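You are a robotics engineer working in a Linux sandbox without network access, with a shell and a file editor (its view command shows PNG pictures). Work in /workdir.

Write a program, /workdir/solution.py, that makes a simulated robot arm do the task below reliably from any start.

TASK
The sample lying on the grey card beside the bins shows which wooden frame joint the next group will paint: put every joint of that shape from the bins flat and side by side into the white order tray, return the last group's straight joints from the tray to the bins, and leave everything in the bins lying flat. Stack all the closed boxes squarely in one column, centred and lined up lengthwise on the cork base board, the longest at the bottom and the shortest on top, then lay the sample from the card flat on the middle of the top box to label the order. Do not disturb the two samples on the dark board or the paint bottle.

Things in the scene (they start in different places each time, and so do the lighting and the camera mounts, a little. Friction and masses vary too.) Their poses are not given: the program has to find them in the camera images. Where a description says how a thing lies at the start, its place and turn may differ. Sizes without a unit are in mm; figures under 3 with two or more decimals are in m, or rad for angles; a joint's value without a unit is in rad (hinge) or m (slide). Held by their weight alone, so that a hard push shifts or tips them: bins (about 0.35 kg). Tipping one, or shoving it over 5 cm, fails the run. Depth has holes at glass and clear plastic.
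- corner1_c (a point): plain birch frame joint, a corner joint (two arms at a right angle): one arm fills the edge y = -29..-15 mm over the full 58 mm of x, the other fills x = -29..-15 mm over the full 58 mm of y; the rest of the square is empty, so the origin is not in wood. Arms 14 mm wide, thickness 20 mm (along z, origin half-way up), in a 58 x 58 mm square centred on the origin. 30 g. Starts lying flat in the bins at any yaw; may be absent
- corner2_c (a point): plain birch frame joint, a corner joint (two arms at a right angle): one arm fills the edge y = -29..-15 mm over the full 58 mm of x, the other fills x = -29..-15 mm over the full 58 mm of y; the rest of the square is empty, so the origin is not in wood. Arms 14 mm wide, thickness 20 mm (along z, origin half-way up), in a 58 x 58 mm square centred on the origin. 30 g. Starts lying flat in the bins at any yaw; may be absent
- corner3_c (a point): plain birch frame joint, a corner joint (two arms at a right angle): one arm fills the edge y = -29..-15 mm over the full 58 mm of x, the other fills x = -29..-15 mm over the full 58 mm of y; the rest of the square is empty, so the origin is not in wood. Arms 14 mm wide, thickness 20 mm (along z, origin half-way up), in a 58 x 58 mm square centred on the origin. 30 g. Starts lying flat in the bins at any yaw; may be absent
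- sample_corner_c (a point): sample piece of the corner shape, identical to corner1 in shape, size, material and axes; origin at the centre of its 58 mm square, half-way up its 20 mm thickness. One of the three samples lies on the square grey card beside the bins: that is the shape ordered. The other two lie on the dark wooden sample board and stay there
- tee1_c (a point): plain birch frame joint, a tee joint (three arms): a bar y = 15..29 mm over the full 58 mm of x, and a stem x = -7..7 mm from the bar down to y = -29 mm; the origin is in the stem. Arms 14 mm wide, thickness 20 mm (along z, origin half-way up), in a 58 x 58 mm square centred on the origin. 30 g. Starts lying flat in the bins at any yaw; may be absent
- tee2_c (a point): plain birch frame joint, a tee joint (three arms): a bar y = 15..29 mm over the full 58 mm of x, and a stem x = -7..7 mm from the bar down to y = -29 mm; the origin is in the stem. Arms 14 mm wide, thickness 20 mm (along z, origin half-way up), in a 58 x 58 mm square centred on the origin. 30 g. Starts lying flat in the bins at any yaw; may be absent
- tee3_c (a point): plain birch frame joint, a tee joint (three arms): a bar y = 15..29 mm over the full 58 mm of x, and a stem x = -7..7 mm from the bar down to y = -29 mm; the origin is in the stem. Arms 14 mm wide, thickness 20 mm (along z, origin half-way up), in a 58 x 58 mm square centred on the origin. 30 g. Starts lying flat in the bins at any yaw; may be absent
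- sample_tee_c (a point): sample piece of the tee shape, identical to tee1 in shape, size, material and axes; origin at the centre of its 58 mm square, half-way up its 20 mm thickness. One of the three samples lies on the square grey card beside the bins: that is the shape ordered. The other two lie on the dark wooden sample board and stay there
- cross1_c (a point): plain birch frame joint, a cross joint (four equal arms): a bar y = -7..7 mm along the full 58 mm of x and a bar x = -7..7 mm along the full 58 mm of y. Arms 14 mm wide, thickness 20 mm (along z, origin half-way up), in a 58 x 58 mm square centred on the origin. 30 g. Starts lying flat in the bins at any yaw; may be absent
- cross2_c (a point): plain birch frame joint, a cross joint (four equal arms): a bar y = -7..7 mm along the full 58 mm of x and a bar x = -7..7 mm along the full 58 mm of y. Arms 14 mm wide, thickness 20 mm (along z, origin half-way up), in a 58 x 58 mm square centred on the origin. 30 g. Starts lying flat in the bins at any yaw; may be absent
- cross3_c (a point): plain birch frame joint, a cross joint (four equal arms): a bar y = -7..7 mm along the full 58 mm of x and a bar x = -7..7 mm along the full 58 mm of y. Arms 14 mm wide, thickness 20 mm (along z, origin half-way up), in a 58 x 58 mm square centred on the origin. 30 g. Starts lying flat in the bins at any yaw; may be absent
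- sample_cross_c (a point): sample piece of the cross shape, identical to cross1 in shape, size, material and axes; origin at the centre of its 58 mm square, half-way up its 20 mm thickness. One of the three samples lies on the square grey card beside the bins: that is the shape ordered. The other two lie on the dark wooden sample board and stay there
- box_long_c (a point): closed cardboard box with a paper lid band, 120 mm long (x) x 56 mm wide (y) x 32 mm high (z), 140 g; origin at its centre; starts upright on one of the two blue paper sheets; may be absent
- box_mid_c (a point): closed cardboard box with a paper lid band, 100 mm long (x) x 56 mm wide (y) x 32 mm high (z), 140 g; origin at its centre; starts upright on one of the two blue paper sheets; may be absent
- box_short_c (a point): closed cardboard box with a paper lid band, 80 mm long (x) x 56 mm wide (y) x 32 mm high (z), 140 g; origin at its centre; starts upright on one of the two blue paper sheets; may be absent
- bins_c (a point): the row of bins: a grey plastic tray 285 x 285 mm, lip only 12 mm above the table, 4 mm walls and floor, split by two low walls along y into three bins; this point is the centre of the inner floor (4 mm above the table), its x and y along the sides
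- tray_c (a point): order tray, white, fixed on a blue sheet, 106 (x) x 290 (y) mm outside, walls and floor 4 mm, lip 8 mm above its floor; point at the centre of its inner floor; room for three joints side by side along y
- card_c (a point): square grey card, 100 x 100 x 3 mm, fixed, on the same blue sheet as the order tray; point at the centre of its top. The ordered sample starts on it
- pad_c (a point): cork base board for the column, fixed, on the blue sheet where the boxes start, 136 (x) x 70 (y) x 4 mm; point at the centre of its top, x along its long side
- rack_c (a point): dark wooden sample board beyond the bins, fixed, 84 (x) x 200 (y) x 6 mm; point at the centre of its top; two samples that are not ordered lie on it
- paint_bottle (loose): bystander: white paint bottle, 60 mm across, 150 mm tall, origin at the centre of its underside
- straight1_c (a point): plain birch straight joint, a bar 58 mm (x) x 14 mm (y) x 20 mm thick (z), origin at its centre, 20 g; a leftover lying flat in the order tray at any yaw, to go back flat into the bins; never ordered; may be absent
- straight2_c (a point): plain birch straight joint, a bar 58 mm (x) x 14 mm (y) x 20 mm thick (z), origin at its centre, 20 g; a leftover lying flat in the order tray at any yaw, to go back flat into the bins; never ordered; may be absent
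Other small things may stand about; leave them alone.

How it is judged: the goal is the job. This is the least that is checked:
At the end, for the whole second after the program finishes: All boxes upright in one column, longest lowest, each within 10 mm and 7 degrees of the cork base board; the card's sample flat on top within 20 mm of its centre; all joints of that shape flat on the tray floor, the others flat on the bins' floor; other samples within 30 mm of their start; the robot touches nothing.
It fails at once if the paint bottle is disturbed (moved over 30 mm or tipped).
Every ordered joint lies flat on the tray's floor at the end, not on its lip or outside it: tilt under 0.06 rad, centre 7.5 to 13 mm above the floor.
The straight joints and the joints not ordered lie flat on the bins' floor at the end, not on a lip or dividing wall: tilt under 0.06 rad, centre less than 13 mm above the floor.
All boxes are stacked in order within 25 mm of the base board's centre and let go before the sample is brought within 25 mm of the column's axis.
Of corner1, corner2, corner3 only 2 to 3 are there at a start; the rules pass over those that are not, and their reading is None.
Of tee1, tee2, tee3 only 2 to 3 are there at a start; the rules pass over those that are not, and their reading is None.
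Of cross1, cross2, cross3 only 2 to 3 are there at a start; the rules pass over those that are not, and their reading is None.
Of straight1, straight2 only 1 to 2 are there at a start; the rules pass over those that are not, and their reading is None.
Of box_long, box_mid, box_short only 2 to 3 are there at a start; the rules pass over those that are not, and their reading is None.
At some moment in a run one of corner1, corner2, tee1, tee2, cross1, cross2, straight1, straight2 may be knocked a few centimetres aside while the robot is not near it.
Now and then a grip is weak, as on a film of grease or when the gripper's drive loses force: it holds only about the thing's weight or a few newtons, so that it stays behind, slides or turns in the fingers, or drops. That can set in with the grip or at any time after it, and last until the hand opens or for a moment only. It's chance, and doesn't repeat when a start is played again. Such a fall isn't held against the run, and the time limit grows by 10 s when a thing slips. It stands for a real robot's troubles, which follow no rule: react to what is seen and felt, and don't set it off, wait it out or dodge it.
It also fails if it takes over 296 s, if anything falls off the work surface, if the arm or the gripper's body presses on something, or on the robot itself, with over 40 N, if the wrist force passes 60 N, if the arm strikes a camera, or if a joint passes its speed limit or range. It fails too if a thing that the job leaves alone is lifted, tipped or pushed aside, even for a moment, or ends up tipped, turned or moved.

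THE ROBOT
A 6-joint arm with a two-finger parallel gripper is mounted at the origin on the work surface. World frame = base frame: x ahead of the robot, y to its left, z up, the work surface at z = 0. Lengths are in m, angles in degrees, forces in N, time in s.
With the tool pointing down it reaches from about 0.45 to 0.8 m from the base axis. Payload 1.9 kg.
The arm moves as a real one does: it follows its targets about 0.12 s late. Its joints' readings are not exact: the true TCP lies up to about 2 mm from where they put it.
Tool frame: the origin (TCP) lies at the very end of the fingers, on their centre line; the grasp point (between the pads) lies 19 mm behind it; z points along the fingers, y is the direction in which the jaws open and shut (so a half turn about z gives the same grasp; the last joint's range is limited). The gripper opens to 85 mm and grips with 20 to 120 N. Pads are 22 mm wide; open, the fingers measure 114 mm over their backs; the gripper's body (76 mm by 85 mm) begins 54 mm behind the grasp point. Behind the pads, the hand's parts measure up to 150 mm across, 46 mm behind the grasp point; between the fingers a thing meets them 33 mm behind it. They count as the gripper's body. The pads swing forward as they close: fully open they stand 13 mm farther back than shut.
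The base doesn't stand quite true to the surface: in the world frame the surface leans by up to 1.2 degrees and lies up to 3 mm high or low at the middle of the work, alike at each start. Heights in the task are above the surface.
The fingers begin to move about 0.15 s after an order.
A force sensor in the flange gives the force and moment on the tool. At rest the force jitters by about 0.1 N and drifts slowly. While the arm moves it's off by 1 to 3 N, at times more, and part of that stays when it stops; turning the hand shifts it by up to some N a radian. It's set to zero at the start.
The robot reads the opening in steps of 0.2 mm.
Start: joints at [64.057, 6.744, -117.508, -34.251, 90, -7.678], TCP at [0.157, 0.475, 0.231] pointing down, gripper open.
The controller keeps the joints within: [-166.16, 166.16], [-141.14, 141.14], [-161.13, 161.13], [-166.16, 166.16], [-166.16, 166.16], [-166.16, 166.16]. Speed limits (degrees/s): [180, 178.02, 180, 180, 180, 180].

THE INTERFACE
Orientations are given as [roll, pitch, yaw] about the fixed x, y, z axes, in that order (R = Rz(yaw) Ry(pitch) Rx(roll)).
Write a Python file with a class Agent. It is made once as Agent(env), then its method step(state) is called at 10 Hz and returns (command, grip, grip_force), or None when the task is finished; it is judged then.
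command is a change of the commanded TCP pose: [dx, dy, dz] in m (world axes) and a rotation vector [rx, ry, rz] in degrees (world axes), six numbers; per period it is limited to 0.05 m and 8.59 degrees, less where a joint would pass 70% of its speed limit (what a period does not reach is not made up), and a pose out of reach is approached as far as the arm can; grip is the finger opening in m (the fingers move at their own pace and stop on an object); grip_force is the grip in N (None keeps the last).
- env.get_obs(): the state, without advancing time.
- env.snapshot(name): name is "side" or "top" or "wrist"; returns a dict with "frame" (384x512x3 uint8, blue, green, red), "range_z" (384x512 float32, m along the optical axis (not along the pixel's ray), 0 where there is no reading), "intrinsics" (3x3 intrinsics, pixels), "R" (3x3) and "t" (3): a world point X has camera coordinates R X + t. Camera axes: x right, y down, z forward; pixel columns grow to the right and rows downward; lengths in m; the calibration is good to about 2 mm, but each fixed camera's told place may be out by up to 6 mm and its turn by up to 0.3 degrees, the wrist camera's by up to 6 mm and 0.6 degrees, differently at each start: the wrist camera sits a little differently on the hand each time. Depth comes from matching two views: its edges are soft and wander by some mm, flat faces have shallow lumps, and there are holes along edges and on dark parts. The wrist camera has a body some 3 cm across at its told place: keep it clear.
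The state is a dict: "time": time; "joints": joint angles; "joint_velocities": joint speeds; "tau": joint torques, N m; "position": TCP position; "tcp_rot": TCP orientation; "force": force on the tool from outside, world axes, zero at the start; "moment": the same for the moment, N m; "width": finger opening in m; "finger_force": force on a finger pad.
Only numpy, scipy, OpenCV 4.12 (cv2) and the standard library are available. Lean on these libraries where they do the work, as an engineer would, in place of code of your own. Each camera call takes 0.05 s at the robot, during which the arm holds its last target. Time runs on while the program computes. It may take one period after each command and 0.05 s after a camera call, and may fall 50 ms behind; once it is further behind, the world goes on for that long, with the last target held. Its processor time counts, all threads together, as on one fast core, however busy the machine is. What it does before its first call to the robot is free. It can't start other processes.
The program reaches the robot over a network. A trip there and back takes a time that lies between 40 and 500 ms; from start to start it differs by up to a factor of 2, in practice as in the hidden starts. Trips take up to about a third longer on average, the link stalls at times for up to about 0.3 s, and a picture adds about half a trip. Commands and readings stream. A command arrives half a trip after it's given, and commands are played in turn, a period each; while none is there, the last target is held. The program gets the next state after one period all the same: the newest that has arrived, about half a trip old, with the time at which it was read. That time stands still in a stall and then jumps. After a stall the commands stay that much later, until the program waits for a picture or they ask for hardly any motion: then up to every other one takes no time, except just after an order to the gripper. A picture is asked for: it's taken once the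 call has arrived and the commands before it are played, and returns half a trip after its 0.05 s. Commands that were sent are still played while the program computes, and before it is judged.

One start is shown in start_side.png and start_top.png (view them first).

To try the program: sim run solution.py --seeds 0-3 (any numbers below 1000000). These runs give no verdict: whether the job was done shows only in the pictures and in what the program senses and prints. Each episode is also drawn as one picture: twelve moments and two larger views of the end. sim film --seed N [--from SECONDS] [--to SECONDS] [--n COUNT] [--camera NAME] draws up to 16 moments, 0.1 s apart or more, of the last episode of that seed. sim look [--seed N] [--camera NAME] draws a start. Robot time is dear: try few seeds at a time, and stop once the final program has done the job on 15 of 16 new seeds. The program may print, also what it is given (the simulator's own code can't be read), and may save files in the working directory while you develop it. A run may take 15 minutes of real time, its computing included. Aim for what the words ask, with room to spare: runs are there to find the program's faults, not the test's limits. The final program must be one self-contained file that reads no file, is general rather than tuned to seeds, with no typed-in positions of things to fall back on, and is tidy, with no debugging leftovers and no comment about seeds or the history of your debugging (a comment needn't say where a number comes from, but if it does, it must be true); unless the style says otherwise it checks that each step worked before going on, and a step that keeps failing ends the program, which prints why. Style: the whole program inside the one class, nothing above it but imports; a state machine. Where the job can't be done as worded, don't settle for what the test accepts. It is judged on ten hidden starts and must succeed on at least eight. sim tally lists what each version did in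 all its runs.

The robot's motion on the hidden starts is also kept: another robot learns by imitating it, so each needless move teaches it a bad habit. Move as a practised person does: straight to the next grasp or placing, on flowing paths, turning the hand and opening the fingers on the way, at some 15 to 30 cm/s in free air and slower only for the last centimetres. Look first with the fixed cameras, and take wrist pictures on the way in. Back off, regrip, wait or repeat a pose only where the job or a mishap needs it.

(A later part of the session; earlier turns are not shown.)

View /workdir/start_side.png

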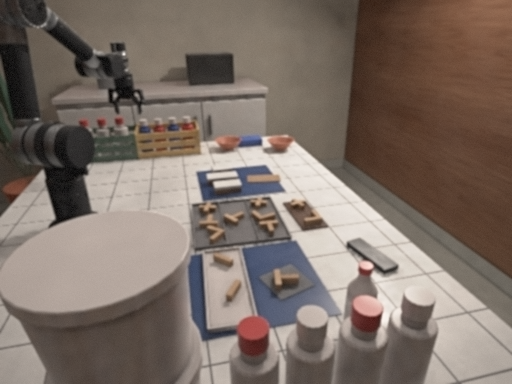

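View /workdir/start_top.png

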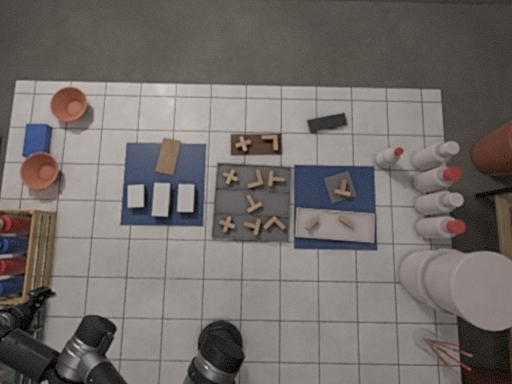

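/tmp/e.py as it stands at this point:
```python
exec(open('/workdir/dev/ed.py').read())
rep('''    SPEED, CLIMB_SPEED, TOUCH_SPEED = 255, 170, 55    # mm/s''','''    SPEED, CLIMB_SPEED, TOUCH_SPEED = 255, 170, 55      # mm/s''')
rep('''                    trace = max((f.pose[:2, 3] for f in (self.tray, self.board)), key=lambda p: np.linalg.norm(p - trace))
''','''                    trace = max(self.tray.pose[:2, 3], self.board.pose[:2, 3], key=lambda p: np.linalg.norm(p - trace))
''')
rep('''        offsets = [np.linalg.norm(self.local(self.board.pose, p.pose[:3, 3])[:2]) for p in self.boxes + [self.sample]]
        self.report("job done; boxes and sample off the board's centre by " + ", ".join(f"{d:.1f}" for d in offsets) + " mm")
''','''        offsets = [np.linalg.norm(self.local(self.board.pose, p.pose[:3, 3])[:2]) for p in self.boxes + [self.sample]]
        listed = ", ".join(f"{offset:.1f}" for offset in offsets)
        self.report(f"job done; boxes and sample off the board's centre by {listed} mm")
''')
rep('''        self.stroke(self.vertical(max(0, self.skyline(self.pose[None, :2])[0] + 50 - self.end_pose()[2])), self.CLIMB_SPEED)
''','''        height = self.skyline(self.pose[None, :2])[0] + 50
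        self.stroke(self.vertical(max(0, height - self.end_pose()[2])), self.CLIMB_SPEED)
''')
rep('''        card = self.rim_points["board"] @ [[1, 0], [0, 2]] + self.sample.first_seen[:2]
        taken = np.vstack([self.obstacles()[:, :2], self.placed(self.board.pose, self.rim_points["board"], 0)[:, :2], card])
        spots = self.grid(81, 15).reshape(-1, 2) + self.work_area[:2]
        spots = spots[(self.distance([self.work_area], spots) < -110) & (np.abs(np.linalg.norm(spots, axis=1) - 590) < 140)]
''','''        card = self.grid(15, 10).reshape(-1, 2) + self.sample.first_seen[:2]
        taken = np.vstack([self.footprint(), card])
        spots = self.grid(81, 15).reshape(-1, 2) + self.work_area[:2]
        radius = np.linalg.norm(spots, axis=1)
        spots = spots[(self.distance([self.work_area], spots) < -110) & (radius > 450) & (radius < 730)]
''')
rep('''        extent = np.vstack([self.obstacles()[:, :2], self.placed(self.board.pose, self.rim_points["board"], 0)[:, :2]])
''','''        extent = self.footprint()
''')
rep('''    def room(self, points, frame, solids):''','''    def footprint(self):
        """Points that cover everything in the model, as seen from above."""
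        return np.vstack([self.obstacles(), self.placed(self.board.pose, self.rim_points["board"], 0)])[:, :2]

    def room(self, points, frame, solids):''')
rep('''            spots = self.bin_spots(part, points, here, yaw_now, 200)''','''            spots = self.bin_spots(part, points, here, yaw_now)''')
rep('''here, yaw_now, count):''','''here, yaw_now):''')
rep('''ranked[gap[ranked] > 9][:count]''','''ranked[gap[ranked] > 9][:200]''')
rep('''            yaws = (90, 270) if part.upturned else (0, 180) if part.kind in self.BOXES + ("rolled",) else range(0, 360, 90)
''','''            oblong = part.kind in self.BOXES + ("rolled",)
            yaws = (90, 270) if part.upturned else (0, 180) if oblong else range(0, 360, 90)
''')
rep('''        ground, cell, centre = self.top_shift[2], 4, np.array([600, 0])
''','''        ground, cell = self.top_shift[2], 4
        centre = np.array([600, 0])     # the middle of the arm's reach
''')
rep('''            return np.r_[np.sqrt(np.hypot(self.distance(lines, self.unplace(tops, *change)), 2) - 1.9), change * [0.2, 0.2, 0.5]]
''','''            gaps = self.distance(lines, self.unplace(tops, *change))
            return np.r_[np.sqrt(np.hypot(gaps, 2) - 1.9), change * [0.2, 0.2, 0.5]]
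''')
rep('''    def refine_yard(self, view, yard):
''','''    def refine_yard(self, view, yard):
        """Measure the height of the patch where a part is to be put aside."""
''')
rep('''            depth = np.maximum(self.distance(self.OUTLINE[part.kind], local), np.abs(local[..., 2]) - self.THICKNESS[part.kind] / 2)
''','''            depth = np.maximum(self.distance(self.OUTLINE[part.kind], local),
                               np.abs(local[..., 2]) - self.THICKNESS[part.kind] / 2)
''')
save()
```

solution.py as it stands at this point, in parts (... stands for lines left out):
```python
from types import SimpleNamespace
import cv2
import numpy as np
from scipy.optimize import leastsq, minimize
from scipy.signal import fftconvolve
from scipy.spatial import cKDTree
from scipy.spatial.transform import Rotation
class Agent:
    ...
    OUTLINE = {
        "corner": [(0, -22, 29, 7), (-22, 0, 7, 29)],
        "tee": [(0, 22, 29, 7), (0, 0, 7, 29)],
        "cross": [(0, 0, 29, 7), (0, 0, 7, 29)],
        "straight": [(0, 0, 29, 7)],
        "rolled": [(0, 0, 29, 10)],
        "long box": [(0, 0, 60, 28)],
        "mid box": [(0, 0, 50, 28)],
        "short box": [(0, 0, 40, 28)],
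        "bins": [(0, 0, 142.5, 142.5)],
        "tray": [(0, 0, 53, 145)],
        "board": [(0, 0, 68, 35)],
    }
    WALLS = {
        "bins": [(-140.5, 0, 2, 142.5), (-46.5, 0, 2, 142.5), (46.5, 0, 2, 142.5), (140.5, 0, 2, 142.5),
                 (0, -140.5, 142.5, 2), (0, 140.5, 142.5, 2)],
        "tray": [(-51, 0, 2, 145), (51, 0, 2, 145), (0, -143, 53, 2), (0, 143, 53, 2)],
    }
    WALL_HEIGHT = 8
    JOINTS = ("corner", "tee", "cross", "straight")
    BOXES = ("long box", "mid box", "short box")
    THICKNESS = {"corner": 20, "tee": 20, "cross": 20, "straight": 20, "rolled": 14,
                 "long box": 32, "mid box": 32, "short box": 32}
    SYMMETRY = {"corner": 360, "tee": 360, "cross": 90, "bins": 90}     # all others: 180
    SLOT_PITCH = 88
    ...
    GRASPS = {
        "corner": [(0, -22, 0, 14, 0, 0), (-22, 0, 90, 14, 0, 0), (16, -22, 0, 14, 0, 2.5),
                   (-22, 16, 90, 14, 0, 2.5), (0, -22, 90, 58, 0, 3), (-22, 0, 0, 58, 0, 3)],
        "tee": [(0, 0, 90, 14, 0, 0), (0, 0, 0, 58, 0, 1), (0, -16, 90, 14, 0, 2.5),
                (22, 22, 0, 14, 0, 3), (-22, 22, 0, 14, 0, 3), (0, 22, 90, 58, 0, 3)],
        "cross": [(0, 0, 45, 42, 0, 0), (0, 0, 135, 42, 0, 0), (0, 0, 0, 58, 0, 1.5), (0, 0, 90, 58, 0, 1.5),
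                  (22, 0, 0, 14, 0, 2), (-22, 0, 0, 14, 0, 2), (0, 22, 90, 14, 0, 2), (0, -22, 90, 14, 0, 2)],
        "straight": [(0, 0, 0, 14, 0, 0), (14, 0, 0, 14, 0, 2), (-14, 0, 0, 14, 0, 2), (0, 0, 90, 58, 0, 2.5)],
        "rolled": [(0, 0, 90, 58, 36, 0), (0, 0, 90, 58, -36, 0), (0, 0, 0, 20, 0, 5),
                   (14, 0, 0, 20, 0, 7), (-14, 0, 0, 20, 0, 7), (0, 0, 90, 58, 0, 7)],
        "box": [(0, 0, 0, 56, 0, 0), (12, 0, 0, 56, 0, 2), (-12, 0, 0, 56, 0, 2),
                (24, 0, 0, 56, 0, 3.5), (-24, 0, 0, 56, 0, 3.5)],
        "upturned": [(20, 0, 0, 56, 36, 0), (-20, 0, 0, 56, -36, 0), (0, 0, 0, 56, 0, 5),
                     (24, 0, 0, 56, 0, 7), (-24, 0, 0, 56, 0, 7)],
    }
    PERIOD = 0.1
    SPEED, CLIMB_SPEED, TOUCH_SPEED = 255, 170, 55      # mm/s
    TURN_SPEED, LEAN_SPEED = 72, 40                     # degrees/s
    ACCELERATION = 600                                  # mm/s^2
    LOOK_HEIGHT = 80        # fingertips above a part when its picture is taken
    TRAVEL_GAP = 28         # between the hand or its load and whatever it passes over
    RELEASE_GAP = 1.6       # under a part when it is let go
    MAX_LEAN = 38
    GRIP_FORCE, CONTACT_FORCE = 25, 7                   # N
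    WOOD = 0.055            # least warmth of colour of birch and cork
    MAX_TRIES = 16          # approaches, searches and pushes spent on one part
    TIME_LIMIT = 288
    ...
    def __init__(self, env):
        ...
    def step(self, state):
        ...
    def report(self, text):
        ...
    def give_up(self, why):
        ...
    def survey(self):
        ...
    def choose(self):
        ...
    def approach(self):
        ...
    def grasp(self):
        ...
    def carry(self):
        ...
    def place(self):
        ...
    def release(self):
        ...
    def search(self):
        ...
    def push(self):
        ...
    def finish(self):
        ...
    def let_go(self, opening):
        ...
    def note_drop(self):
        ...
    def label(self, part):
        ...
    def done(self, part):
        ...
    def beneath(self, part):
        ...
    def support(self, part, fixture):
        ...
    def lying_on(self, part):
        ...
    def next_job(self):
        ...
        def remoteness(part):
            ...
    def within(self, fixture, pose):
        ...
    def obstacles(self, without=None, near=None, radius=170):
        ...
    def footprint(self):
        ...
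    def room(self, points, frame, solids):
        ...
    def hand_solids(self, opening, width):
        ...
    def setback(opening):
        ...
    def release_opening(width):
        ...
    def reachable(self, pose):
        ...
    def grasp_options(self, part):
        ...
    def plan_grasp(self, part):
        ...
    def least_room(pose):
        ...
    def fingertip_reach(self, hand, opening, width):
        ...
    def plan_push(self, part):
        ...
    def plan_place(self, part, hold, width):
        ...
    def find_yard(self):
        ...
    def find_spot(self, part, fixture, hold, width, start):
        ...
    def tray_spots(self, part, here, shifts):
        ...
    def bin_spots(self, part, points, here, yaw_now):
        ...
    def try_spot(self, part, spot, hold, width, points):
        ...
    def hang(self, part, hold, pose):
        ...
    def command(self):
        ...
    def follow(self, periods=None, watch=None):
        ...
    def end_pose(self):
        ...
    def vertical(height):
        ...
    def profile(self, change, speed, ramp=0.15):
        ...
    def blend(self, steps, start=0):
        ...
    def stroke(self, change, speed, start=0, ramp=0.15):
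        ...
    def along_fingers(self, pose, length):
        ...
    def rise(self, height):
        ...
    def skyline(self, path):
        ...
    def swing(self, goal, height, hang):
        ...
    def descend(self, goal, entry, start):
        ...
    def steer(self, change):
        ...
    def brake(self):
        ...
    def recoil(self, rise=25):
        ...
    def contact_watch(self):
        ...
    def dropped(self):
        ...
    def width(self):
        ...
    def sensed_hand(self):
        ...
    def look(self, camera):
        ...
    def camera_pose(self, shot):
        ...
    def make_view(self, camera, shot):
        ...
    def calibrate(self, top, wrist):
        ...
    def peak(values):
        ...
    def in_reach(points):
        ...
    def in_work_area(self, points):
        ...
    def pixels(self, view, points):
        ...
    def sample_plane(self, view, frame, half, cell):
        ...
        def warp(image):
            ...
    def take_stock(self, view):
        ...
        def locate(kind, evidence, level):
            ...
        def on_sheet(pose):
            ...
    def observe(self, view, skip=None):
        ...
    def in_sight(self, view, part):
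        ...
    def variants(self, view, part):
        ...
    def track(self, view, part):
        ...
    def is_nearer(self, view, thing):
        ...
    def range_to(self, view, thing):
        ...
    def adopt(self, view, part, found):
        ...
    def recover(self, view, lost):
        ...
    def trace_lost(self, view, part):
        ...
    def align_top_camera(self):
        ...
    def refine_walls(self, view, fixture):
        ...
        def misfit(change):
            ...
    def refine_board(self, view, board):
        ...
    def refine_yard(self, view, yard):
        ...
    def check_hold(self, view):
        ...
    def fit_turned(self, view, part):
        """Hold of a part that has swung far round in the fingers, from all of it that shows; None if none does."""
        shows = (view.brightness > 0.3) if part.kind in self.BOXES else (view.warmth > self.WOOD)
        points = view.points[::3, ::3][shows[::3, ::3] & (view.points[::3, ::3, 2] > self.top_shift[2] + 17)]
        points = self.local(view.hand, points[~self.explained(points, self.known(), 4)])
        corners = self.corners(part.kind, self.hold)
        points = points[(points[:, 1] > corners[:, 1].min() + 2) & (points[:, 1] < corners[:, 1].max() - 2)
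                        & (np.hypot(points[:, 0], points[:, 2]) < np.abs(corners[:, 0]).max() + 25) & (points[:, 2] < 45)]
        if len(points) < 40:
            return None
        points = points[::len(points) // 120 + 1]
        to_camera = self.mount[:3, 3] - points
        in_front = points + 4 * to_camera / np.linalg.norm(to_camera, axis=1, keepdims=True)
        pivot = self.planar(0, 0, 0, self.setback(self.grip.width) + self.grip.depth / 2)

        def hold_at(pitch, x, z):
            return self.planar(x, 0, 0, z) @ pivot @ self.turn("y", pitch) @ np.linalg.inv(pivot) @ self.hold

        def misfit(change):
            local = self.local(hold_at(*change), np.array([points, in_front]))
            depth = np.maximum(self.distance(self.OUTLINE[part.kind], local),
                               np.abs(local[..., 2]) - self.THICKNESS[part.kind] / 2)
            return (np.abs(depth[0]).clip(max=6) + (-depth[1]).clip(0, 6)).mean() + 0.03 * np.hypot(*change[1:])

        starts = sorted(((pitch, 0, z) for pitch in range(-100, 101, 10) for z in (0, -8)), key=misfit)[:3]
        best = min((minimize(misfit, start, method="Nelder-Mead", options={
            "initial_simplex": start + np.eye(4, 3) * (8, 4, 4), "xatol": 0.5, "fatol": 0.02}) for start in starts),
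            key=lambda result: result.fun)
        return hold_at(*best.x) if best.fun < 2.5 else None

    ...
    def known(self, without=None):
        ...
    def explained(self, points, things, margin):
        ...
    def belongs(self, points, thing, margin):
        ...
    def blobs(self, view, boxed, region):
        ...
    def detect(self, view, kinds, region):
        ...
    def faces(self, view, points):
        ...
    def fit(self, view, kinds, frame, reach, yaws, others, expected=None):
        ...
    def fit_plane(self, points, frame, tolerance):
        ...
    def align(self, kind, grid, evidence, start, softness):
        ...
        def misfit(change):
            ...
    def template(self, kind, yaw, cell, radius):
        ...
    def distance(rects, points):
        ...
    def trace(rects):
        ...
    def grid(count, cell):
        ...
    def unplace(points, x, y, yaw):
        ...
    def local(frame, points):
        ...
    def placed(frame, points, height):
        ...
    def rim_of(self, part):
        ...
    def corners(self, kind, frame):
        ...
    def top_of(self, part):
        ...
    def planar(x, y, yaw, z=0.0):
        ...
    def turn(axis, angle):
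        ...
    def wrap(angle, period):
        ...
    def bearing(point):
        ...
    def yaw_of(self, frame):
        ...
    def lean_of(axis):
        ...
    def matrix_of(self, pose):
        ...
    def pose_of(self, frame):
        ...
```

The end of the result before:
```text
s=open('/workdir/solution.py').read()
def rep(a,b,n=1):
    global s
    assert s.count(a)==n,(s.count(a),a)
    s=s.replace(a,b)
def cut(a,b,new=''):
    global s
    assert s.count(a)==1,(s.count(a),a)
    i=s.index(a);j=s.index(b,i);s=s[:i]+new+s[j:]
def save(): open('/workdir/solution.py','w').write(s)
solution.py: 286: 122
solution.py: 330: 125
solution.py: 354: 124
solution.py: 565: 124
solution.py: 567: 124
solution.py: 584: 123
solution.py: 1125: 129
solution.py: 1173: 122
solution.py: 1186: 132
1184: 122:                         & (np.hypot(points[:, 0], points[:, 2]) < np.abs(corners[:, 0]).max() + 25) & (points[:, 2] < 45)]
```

```bash
cd /workdir && cat > /tmp/e.py <<'EOF'
exec(open('/workdir/dev/ed.py').read())
rep('''        points = points[(points[:, 1] > corners[:, 1].min() + 2) & (points[:, 1] < corners[:, 1].max() - 2)
                        & (np.hypot(points[:, 0], points[:, 2]) < np.abs(corners[:, 0]).max() + 25) & (points[:, 2] < 45)]
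''','''        x, y, z = points.T
        points = points[(y > corners[:, 1].min() + 2) & (y < corners[:, 1].max() - 2)
                        & (np.hypot(x, z) < np.abs(corners[:, 0]).max() + 25) & (z < 45)]
''')
save()
EOF
python3 /tmp/e.py; export OMP_NUM_THREADS=1 OPENBLAS_NUM_THREADS=1; time sim run solution.py --seeds 100-103
```

```text
seed 100: ran (101.51 s, 1.07 s of it while the program computed)
  peaks (forces smoothed over 0.04 s; joint_speed as a share of its limit): {'wrist_N': 6.0, 'joint_speed': 0.42}
  printed:
      0.0 s  to move: short box, mid box, long box, cross, sample, cross, cross, straight
      7.0 s  straight set down
     12.6 s  cross set down
     18.5 s  the straight has moved
     18.8 s  cross set down
     25.4 s  found the tee 2 mm from its last place (flat)
     25.7 s  cross set down
     34.3 s  long box set down
     41.3 s  mid box set down, but it is not right yet
     49.5 s  mid box set down, but it is not right yet
     55.4 s  the mid box has slid 4 mm and turned -0 degrees in the fingers
     57.8 s  mid box set down, but it is not right yet
     65.8 s  mid box set down, but it is not right yet
     73.8 s  mid box set down, but it is not right yet
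     82.2 s  mid box set down, but it is not right yet
     90.3 s  mid box set down, but it is not right yet
     98.5 s  mid box set down, but it is not right yet
    100.2 s  giving up: the mid box failed 16 times
seed 101: ran (50.08 s, 0.37 s of it while the program computed)
  peaks (forces smoothed over 0.04 s; joint_speed as a share of its limit): {'wrist_N': 6.19, 'joint_speed': 0.42}
  printed:
      0.0 s  to move: long box, mid box, short box, corner, sample, corner, straight
      7.7 s  straight set down
     14.2 s  corner set down
     21.4 s  corner set down
     28.2 s  long box set down
     33.7 s  the tee has moved
     34.0 s  mid box set down
     39.1 s  short box set down
     48.0 s  sample set down
     48.7 s  job done; boxes and sample off the board's centre by 2.1, 2.5, 1.4, 2.1 mm
seed 102: ran (46.18 s, 0.62 s of it while the program computed)
  peaks (forces smoothed over 0.04 s; joint_speed as a share of its limit): {'wrist_N': 5.7, 'joint_speed': 0.33}
  printed:
      0.0 s  to move: long box, mid box, corner, sample, corner, corner, straight
      7.0 s  long box set down
     12.4 s  the cross has moved
     12.7 s  mid box set down
     18.8 s  corner set down
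     24.6 s  corner set down
     30.4 s  straight set down
     36.8 s  corner set down
     44.1 s  sample set down
     44.9 s  job done; boxes and sample off the board's centre by 1.8, 1.3, 1.3 mm
seed 103: ran (52.42 s, 0.48 s of it while the program computed)
  peaks (forces smoothed over 0.04 s; joint_speed as a share of its limit): {'wrist_N': 4.82, 'joint_speed': 0.45}
  printed:
      0.0 s  to move: long box, short box, tee, sample, tee, tee, straight
      7.0 s  straight set down
     13.5 s  tee set down
     19.6 s  tee set down
     25.9 s  the cross has moved
     26.2 s  tee set down
     35.1 s  long box set down
     40.7 s  short box set down
     50.4 s  sample set down
     51.1 s  job done; boxes and sample off the board's centre by 1.2, 0.6, 2.1 mm
seed 100 drawn, picture: /workdir/pics/film_50_100.png
seed 101 drawn, picture: /workdir/pics/film_50_101.png
seed 102 drawn, picture: /workdir/pics/film_50_102.png
seed 103 drawn, picture: /workdir/pics/film_50_103.png
4 run

real	5m30.792s
user	0m0.065s
sys	0m0.021s
```

View /workdir/pics/film_50_100.png

```bash
cd /workdir && cat dev/wrap.py dev/rv.py; ls data | tail -20; df -h . | tail -1
```

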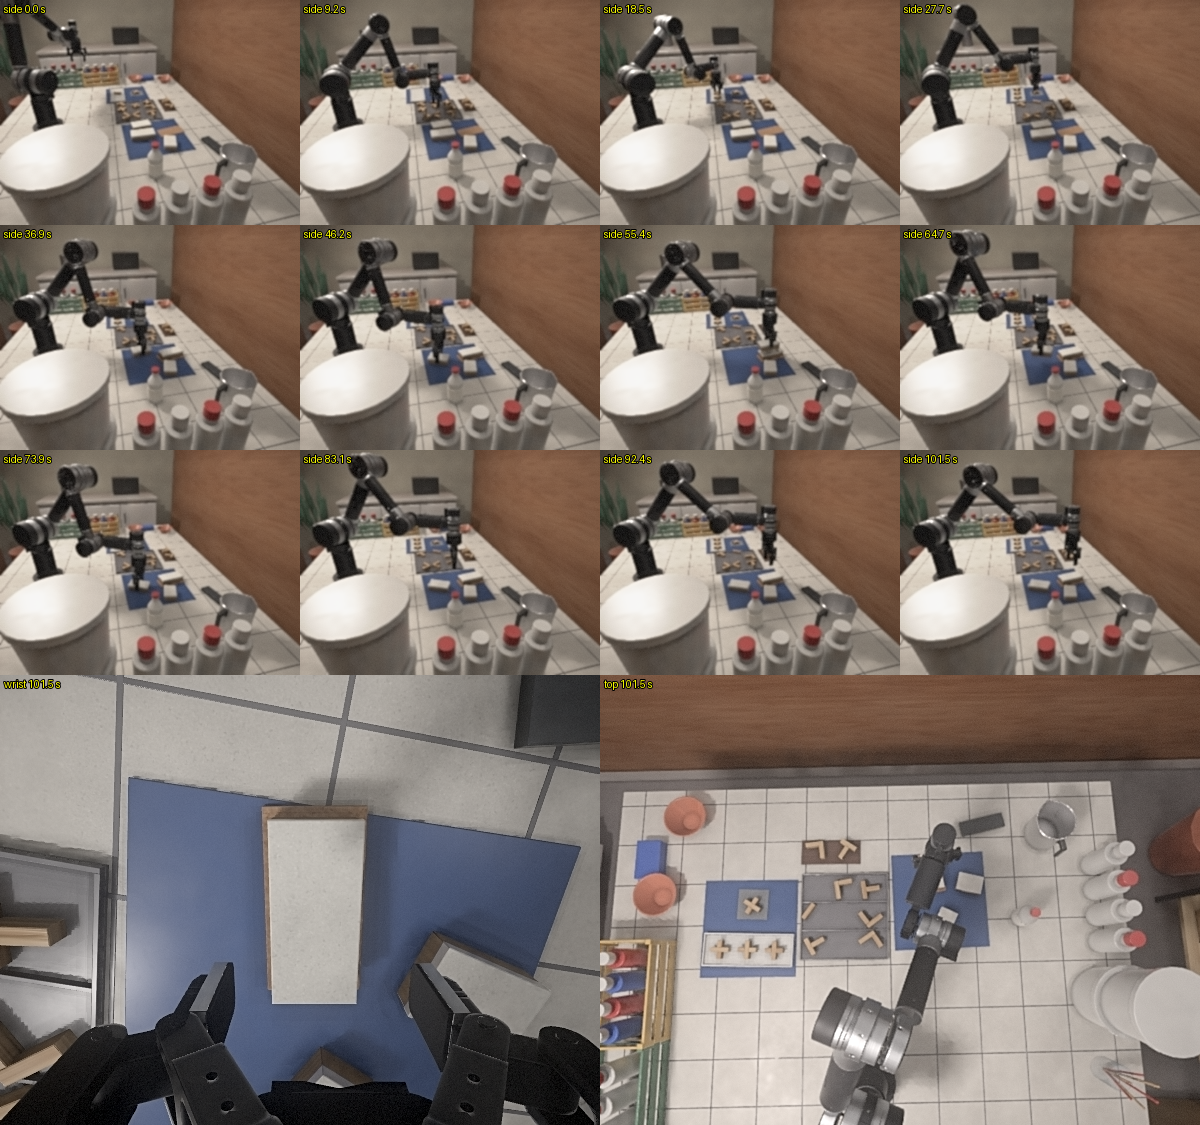

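```text
import pickle,time,copy,traceback,numpy as np
ns={};exec(open('/workdir/solution.py').read(),ns);Base=ns['Agent']
class Env:
    def __init__(s,env,a): s.env=env;s.a=a
    def get_obs(s): return s.env.get_obs()
    def snapshot(s,n):
        d=s.env.snapshot(n);s.a.pics.append(dict(d,name=n,time=s.a.reading['time'],state=s.a.running.__name__));return d
class Agent(Base):
    def __init__(s,env):
        s.pics=[];s.log=[];Base.__init__(s,Env(env,s))
    def keep(s):
        f=lambda p:{k:(v.copy() if isinstance(v,np.ndarray) else v) for k,v in vars(p).items() if k in('kind','pose','status','floor','range')}|{'fix':getattr(getattr(p,'fixture',None),'kind',None)}
        s.pics[-1]['model']=dict(parts=[f(p) for p in s.parts],fix=[f(p) for p in(s.bins,s.tray,s.board)],shift=s.top_shift.copy(),hold=None if s.hold is None else s.hold.copy(),job=[p is s.job for p in s.parts])
    def observe(s,v,**k):
        Base.observe(s,v,**k);s.keep()
    def step(s,st):
        t=time.process_time()
        try: r=Base.step(s,st)
        except Exception: print(traceback.format_exc());r=None
        s.log.append(dict(st=st,pose=None if s.pose is None else s.pose.copy(),opening=s.opening,state=s.running.__name__,cpu=time.process_time()-t,job=s.job and s.job.kind,dbg=getattr(s,'dbg',None),sensed=s.pose_of(s.sensed_hand())));s.dbg=None
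        if r is None:
            n='/workdir/data/run_%d.pkl'%(time.time()*1000);print(n)
            pickle.dump(dict(log=s.log,pics=s.pics[:2]+[dict(p,range_z=p['range_z'].astype('f2')) for p in s.pics[2:] if p['name']=='wrist' or p['state']=='search'][-60:]),open(n,'wb'))
        return r
# usage: rv.py file [t0 t1] : plots and picture sheets of a logged run
from off import *
from types import SimpleNamespace as N
D=pickle.load(open(sys.argv[1],'rb'));L=D['log'];pics=D['pics']
t0,t1=(float(sys.argv[2]),float(sys.argv[3])) if len(sys.argv)>3 else (0,1e9)
a,v,pr,_=start(dict(top=pics[0],wrist=pics[1],st=L[0]['st']))
def load(m):
    a.top_shift=m['shift']
    a.bins,a.tray,a.board=[N(**f) for f in m['fix']]
    a.parts=[N(**p,fixture=getattr(a,p['fix'])) for p in m['parts']]
ims=[]
for p in pics[2:]:
    if t0<=p['time']<=t1 and 'model' in p and (p['name']=='wrist' or len(sys.argv)>4):
        load(p['model']);p['range_z']=p['range_z'].astype('f4');v=a.make_view(p['name'],p)
        if p['name']=='top': im=cv2.resize(draw(a,v,p['frame'],2)[150:630,200:840],(512,384))
        else: im=draw(a,v,p['frame'],1)
        cv2.putText(im,'%.1f %s'%(p['time'],p['state']),(5,20),0,.6,(0,0,255),2);ims.append(im)
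if ims: cv2.imwrite('pics/a.png',grid(ims[:20],4))
if len(ims)>20: cv2.imwrite('pics/c.png',grid(ims[20:40],4))
L=[l for l in L if t0<=l['st']['time']<=t1]
T=np.array([l['st']['time'] for l in L]);S=np.array([l['sensed'] for l in L]);F=np.array([l['st']['force'] for l in L])
sp=np.r_[0,np.linalg.norm(np.diff(S[:,:3],axis=0),axis=1)/np.maximum(np.diff(T),.02)]
im=np.full((1000,1900,3),255,'u1')
def pl(y,lo,hi,row,col):
    P=np.c_[(T-T[0])/(T[-1]-T[0])*1880+10,row*200+190-(np.clip(y,lo,hi)-lo)/(hi-lo)*180];cv2.polylines(im,[P.astype('i4')],False,col,1,cv2.LINE_AA)
    cv2.line(im,(0,row*200+190),(1900,row*200+190),(200,200,200))
pl(sp,0,350,0,(0,0,0));pl(S[:,2],0,200,1,(255,0,0));pl(S[:,3],-180,180,2,(0,128,0));pl(np.array([l['st']['width']*1000 for l in L]),0,90,3,(0,0,255));pl(np.array([l['st']['finger_force'] for l in L]),0,45,3,(0,160,0));pl(F[:,2],-5,20,4,(128,0,128))
for p in pics:
    x=int((p['time']-T[0])/(T[-1]-T[0])*1880+10);cv2.line(im,(x,0),(x,15),(0,0,255) if p['name']=='top' else (255,0,0))
for t in range(int(T[0]),int(T[-1])+1,2): cv2.putText(im,str(t),(int((t-T[0])/(T[-1]-T[0])*1880+10),995),0,.4,(0,0,0))
cv2.imwrite('pics/b.png',im)
print('cpu',np.sort([l['cpu'] for l in L])[::-1][:10])
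for l in L:
    if l['dbg']: print(round(l['st']['time'],1),l['job'],*l['dbg'])
run_1799222607126.pkl
run_1799222611404.pkl
run_1799222643394.pkl
scan_1799217859508.pkl
start_1799217546062.pkl
start_1799217546803.pkl
start_1799217594925.pkl
start_1799217597745.pkl
start_1799217597807.pkl
start_1799217598224.pkl
start_1799217607986.pkl
start_1799217611278.pkl
start_1799217613266.pkl
start_1799217613525.pkl
start_1799217620602.pkl
start_1799217625782.pkl
start_1799217625928.pkl
start_1799217626196.pkl
touch_1799218415575.pkl
touch_1799218415953.pkl
/dev/vda        252G  3.4G   78G   5% /
```

```bash
cd /workdir && export OMP_NUM_THREADS=1 OPENBLAS_NUM_THREADS=1; time sim run dev/wrap.py --seeds 100
```

```text
seed 100: ran (100.94 s, 0.38 s of it while the program computed)
  peaks (forces smoothed over 0.04 s; joint_speed as a share of its limit): {'wrist_N': 10.33, 'joint_speed': 0.42}
  printed:
      0.0 s  to move: short box, mid box, long box, cross, sample, cross, cross, straight
      6.6 s  straight set down
     11.1 s  the cross has slid 7 mm and turned -0 degrees in the fingers
     12.2 s  cross set down
     17.1 s  the cross has slid 2 mm and turned -0 degrees in the fingers
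     18.0 s  the straight has moved
     18.3 s  cross set down
     24.9 s  cross set down
     33.4 s  long box set down
     40.4 s  mid box set down, but it is not right yet
     48.7 s  mid box set down, but it is not right yet
     56.9 s  mid box set down, but it is not right yet
     65.0 s  mid box set down, but it is not right yet
     73.1 s  mid box set down, but it is not right yet
     81.6 s  mid box set down, but it is not right yet
     89.7 s  mid box set down, but it is not right yet
     97.8 s  mid box set down, but it is not right yet
     99.5 s  giving up: the mid box failed 16 times
    /workdir/data/run_1799223443724.pkl
seed 100 drawn, picture: /workdir/pics/film_51_100.png
1 run

real	4m51.200s
user	0m0.088s
sys	0m0.014s
```

```bash
cd /workdir && export OMP_NUM_THREADS=1 OPENBLAS_NUM_THREADS=1; PYTHONPATH=dev python3 dev/rv.py data/run_1799223443724.pkl 24 58; cat dev/off.py; python3 - <<'EOF'
import pickle,numpy as np
np.set_printoptions(precision=1,suppress=True)
D=pickle.load(open('/workdir/data/run_1799223443724.pkl','rb'))
for p in D['pics'][2:]:
    if 'model' not in p: continue
    m=p['model'];b=m['fix'][2]['pose']
    lb=[q for q in m['parts'] if q['kind']=='long box'][0]
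    l=np.linalg.inv(b)@lb['pose']
    print(round(p['time'],1),p['state'],'board',b[:3,3],round(np.degrees(np.arctan2(b[1,0],b[0,0])),1),m['fix'][2]['range'] and round(m['fix'][2]['range']),'box',lb['pose'][:3,3],l[:3,3],round(np.degrees(np.arctan2(l[1,0],l[0,0])),1),lb['status'],lb['range'] and round(lb['range']))
EOF
```

View /workdir/pics/a.png

```text
import sys,time; sys.path.insert(0,'/workdir')
from u import *
from solution import Agent
def draw(a,v,frame,sc=4):
    im=cv2.resize(frame,None,fx=sc,fy=sc,interpolation=cv2.INTER_CUBIC)
    def dots(P,col):
        c=a.local(v.pose,P)@v.lens.T
        for u in c[:,:2]/c[:,2:]:
            if np.abs(u).max()<2000: cv2.circle(im,tuple(np.round((u+.5)*sc-.5).astype(int)),1,col,-1)
    for f in(a.bins,a.tray): dots(a.placed(f.pose,a.wall_points[f.kind],8)[::3],(0,255,0))
    dots(a.placed(a.board.pose,a.rim_points['board'],0)[::2],(0,255,255))
    for p in a.parts:
        if p.status not in('held','standing'): dots(a.rim_of(p)[::2],{'bins':(255,0,0),'tray':(0,0,255),'board':(255,0,255)}[p.fixture.kind] if p.status=='flat' else (0,140,255))
    dots(a.clutter[::3],(0,0,0))
    return im
def start(d):
    a=Agent(None);a.reading=d['st'];t=time.process_time()
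    a.calibrate(d['top'],d['wrist']);a.pose=a.pose_of(a.sensed_hand());a.sent=a.pose.copy();v=a.make_view('top',d['top'])
    pr=a.take_stock(v);return a,v,pr,time.process_time()-t
if __name__=='__main__':
    ims=[]
    for f in sorted(glob.glob('data/start_*.pkl')):
        d=pickle.load(open(f,'rb'));a,v,pr,t=start(d)
        print(pr,round(t,2),a.mount_error,a.top_shift,[p.kind for p in a.parts],a.sample and a.sample.kind)
        ims.append(draw(a,v,d['top']['frame'],3)[330:810,210:1230])
    cv2.imwrite('pics/a.png',grid(ims[:8],2));cv2.imwrite('pics/b.png',grid(ims[8:16],2))
2.2 approach board [ 664.8 -210.9   12. ] 10.1 None box [ 503.4 -232.8   25.3] [-162.7    6.7   13.3] -10.2 flat None
5.2 carry board [ 663.6 -211.7   11.9] 10.1 None box [ 502.3 -233.6   25.2] [-162.6    6.7   13.3] -10.2 flat None
6.5 release board [ 663.6 -211.7   11.9] 10.1 None box [ 502.3 -233.6   25.2] [-162.6    6.7   13.3] -10.2 flat None
7.9 approach board [ 664.7 -209.9   11.4] 10.1 None box [ 503.5 -231.9   24.6] [-162.6    6.7   13.2] -10.2 flat None
10.9 carry board [ 664.7 -209.9   11.4] 10.1 None box [ 503.5 -231.9   24.6] [-162.6    6.7   13.2] -10.2 flat None
12.1 release board [ 664.7 -209.9   11.4] 10.1 None box [ 503.5 -231.9   24.6] [-162.6    6.7   13.2] -10.2 flat None
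13.6 approach board [ 664.7 -210.    11.4] 10.1 None box [ 503.4 -232.    24.7] [-162.6    6.6   13.3] -10.2 flat None
16.8 carry board [ 664.6 -210.    11.4] 10.1 None box [ 503.4 -232.    24.7] [-162.6    6.6   13.3] -10.2 flat None
18.1 release board [ 664.6 -210.    11.4] 10.1 None box [ 503.4 -232.    24.7] [-162.6    6.6   13.3] -10.2 flat None
20.0 approach board [ 664.6 -210.    11.4] 10.1 None box [ 503.4 -232.    24.7] [-162.6    6.6   13.3] -10.2 flat None
23.5 carry board [ 664.6 -210.    11.4] 10.1 None box [ 503.4 -232.    24.7] [-162.6    6.6   13.3] -10.2 flat None
24.8 release board [ 664.6 -210.    11.4] 10.1 None box [ 503.4 -232.    24.7] [-162.6    6.6   13.3] -10.2 flat None
26.7 approach board [ 664.6 -210.    11.4] 10.1 None box [ 503.4 -232.    24.7] [-162.6    6.6   13.3] -10.2 flat None
29.1 approach board [ 661.6 -211.9   13.4] 10.0 90 box [ 505.4 -232.9   24.7] [-157.5    6.6   11.3] -9.8 flat 0
31.9 carry board [ 661.4 -211.    13.2] 10.1 30 box [ 505.4 -232.9   24.7] [-157.5    5.8   11.6] -9.9 held 0
33.3 release board [ 660.1 -213.8   13.2] 11.0 30 box [ 660.5 -211.2   28.5] [ 0.9  2.5 15.4] -1.2 flat 0
34.6 approach board [ 660.1 -213.8   13.2] 11.0 30 box [ 660.5 -211.2   28.5] [ 0.9  2.5 15.4] -1.2 flat 0
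37.6 carry board [ 654.3 -214.1   13.2] 9.2 30 box [ 660.5 -211.2   28.5] [ 6.6  1.9 15.4] 0.6 flat 0
38.8 carry board [ 654.3 -214.1   13.2] 9.2 30 box [ 660.5 -211.2   28.5] [ 6.6  1.9 15.4] 0.6 flat 0
40.2 release board [ 654.3 -214.1   13.2] 9.2 30 box [ 660.5 -211.2   28.5] [ 6.6  1.9 15.4] 0.6 flat 0
41.7 approach board [ 660.8 -211.6   13.2] 10.5 30 box [ 661.5 -210.8   28.9] [ 0.9  0.6 15.7] -0.5 flat 0
43.1 approach board [ 660.8 -211.6   13.2] 10.5 30 box [ 661.5 -210.8   28.9] [ 0.9  0.6 15.7] -0.5 flat 0
46.3 carry board [ 649.6 -212.9   13.2] 9.7 30 box [ 661.5 -210.8   28.9] [12.1  0.  15.7] 0.3 flat 0
47.4 carry board [ 649.6 -212.9   13.2] 9.7 30 box [ 661.5 -210.8   28.9] [12.1  0.  15.7] 0.3 flat 0
48.5 release board [ 649.6 -212.9   13.2] 9.7 30 box [ 661.5 -210.8   28.9] [12.1  0.  15.7] 0.3 flat 0
50.0 approach board [ 660.5 -211.4   13.2] 10.4 30 box [ 661.4 -210.7   28.9] [ 1.   0.5 15.7] -0.2 flat 0
51.4 approach board [ 660.5 -211.4   13.2] 10.4 30 box [ 661.4 -210.7   28.9] [ 1.   0.5 15.7] -0.2 flat 0
54.4 carry board [ 652.2 -213.1   13.2] 11.5 30 box [ 661.4 -210.7   28.9] [ 9.6  0.5 15.7] -1.3 flat 0
55.6 carry board [ 652.2 -213.1   13.2] 11.5 30 box [ 661.4 -210.7   28.9] [ 9.6  0.5 15.7] -1.3 flat 0
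56.8 release board [ 652.2 -213.1   13.2] 11.5 30 box [ 661.4 -210.7   28.9] [ 9.6  0.5 15.7] -1.3 flat 0
58.2 approach board [ 660.6 -211.7   13.2] 10.3 30 box [ 661.5 -211.    28.9] [ 1.   0.5 15.7] -0.3 flat 0
59.6 approach board [ 660.6 -211.7   13.2] 10.3 30 box [ 661.5 -211.    28.9] [ 1.   0.5 15.7] -0.3 flat 0
62.6 carry board [ 653.1 -212.5   13.2] 10.8 30 box [ 661.5 -211.    28.9] [ 8.6 -0.1 15.7] -0.8 flat 0
63.8 carry board [ 653.1 -212.5   13.2] 10.8 30 box [ 661.5 -211.    28.9] [ 8.6 -0.1 15.7] -0.8 flat 0
64.9 release board [ 653.1 -212.5   13.2] 10.8 30 box [ 661.5 -211.    28.9] [ 8.6 -0.1 15.7] -0.8 flat 0
66.3 approach board [ 660.7 -211.7   13.2] 10.2 30 box [ 661.5 -210.9   28.9] [ 0.9  0.7 15.7] -0.4 flat 0
67.7 approach board [ 660.7 -211.7   13.2] 10.2 30 box [ 661.5 -210.9   28.9] [ 0.9  0.7 15.7] -0.4 flat 0
70.6 carry board [ 652.9 -212.2   13.2] 10.1 30 box [ 661.5 -210.9   28.9] [ 8.7 -0.3 15.7] -0.3 flat 0
71.8 carry board [ 652.9 -212.2   13.2] 10.1 30 box [ 661.5 -210.9   28.9] [ 8.7 -0.3 15.7] -0.3 flat 0
73.0 release board [ 652.9 -212.2   13.2] 10.1 30 box [ 661.5 -210.9   28.9] [ 8.7 -0.3 15.7] -0.3 flat 0
74.4 approach board [ 660.1 -212.    13.2] 10.3 30 box [ 661.5 -210.9   28.8] [ 1.5  0.8 15.6] -0.2 flat 0
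75.8 approach board [ 660.1 -212.    13.2] 10.3 30 box [ 661.5 -210.9   28.8] [ 1.5  0.8 15.6] -0.2 flat 0
79.0 carry board [ 650.6 -213.1   13.2] 10.6 30 box [ 661.5 -210.9   28.8] [11.   0.2 15.6] -0.5 flat 0
80.3 carry board [ 650.6 -213.1   13.2] 10.6 30 box [ 661.5 -210.9   28.8] [11.   0.2 15.6] -0.5 flat 0
81.4 release board [ 650.6 -213.1   13.2] 10.6 30 box [ 661.5 -210.9   28.8] [11.   0.2 15.6] -0.5 flat 0
82.9 approach board [ 660.7 -211.6   13.2] 10.5 30 box [ 661.5 -210.9   28.9] [ 0.9  0.6 15.7] -0.8 flat 0
84.2 approach board [ 660.7 -211.6   13.2] 10.5 30 box [ 661.5 -210.9   28.9] [ 0.9  0.6 15.7] -0.8 flat 0
87.3 carry board [ 653.5 -212.5   13.2] 11.0 30 box [ 661.5 -210.9   28.9] [ 8.2  0.1 15.7] -1.3 flat 0
88.4 carry board [ 653.5 -212.5   13.2] 11.0 30 box [ 661.5 -210.9   28.9] [ 8.2  0.1 15.7] -1.3 flat 0
89.5 release board [ 653.5 -212.5   13.2] 11.0 30 box [ 661.5 -210.9   28.9] [ 8.2  0.1 15.7] -1.3 flat 0
91.0 approach board [ 660.9 -211.8   13.2] 10.6 30 box [ 661.4 -211.    28.9] [ 0.7  0.7 15.7] -0.9 flat 0
92.3 approach board [ 660.9 -211.8   13.2] 10.6 30 box [ 661.4 -211.    28.9] [ 0.7  0.7 15.7] -0.9 flat 0
95.3 carry board [ 650.2 -212.9   13.2] 10.1 30 box [ 661.4 -211.    28.9] [11.3 -0.1 15.7] -0.4 flat 0
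96.5 carry board [ 650.2 -212.9   13.2] 10.1 30 box [ 661.4 -211.    28.9] [11.3 -0.1 15.7] -0.4 flat 0
97.6 release board [ 650.2 -212.9   13.2] 10.1 30 box [ 661.4 -211.    28.9] [11.3 -0.1 15.7] -0.4 flat 0
99.1 approach board [ 660.7 -211.6   13.2] 10.3 30 box [ 661.5 -211.    28.9] [ 0.9  0.5 15.7] -0.5 flat 0
Traceback (most recent call last):
  File "/workdir/dev/rv.py", line 2, in <module>
    from off import *
  File "/workdir/dev/off.py", line 2, in <module>
    from u import *
  File "/workdir/dev/u.py", line 1, in <module>
    import pickle,glob,cv2,numpy as np
ModuleNotFoundError: No module named 'cv2'
```

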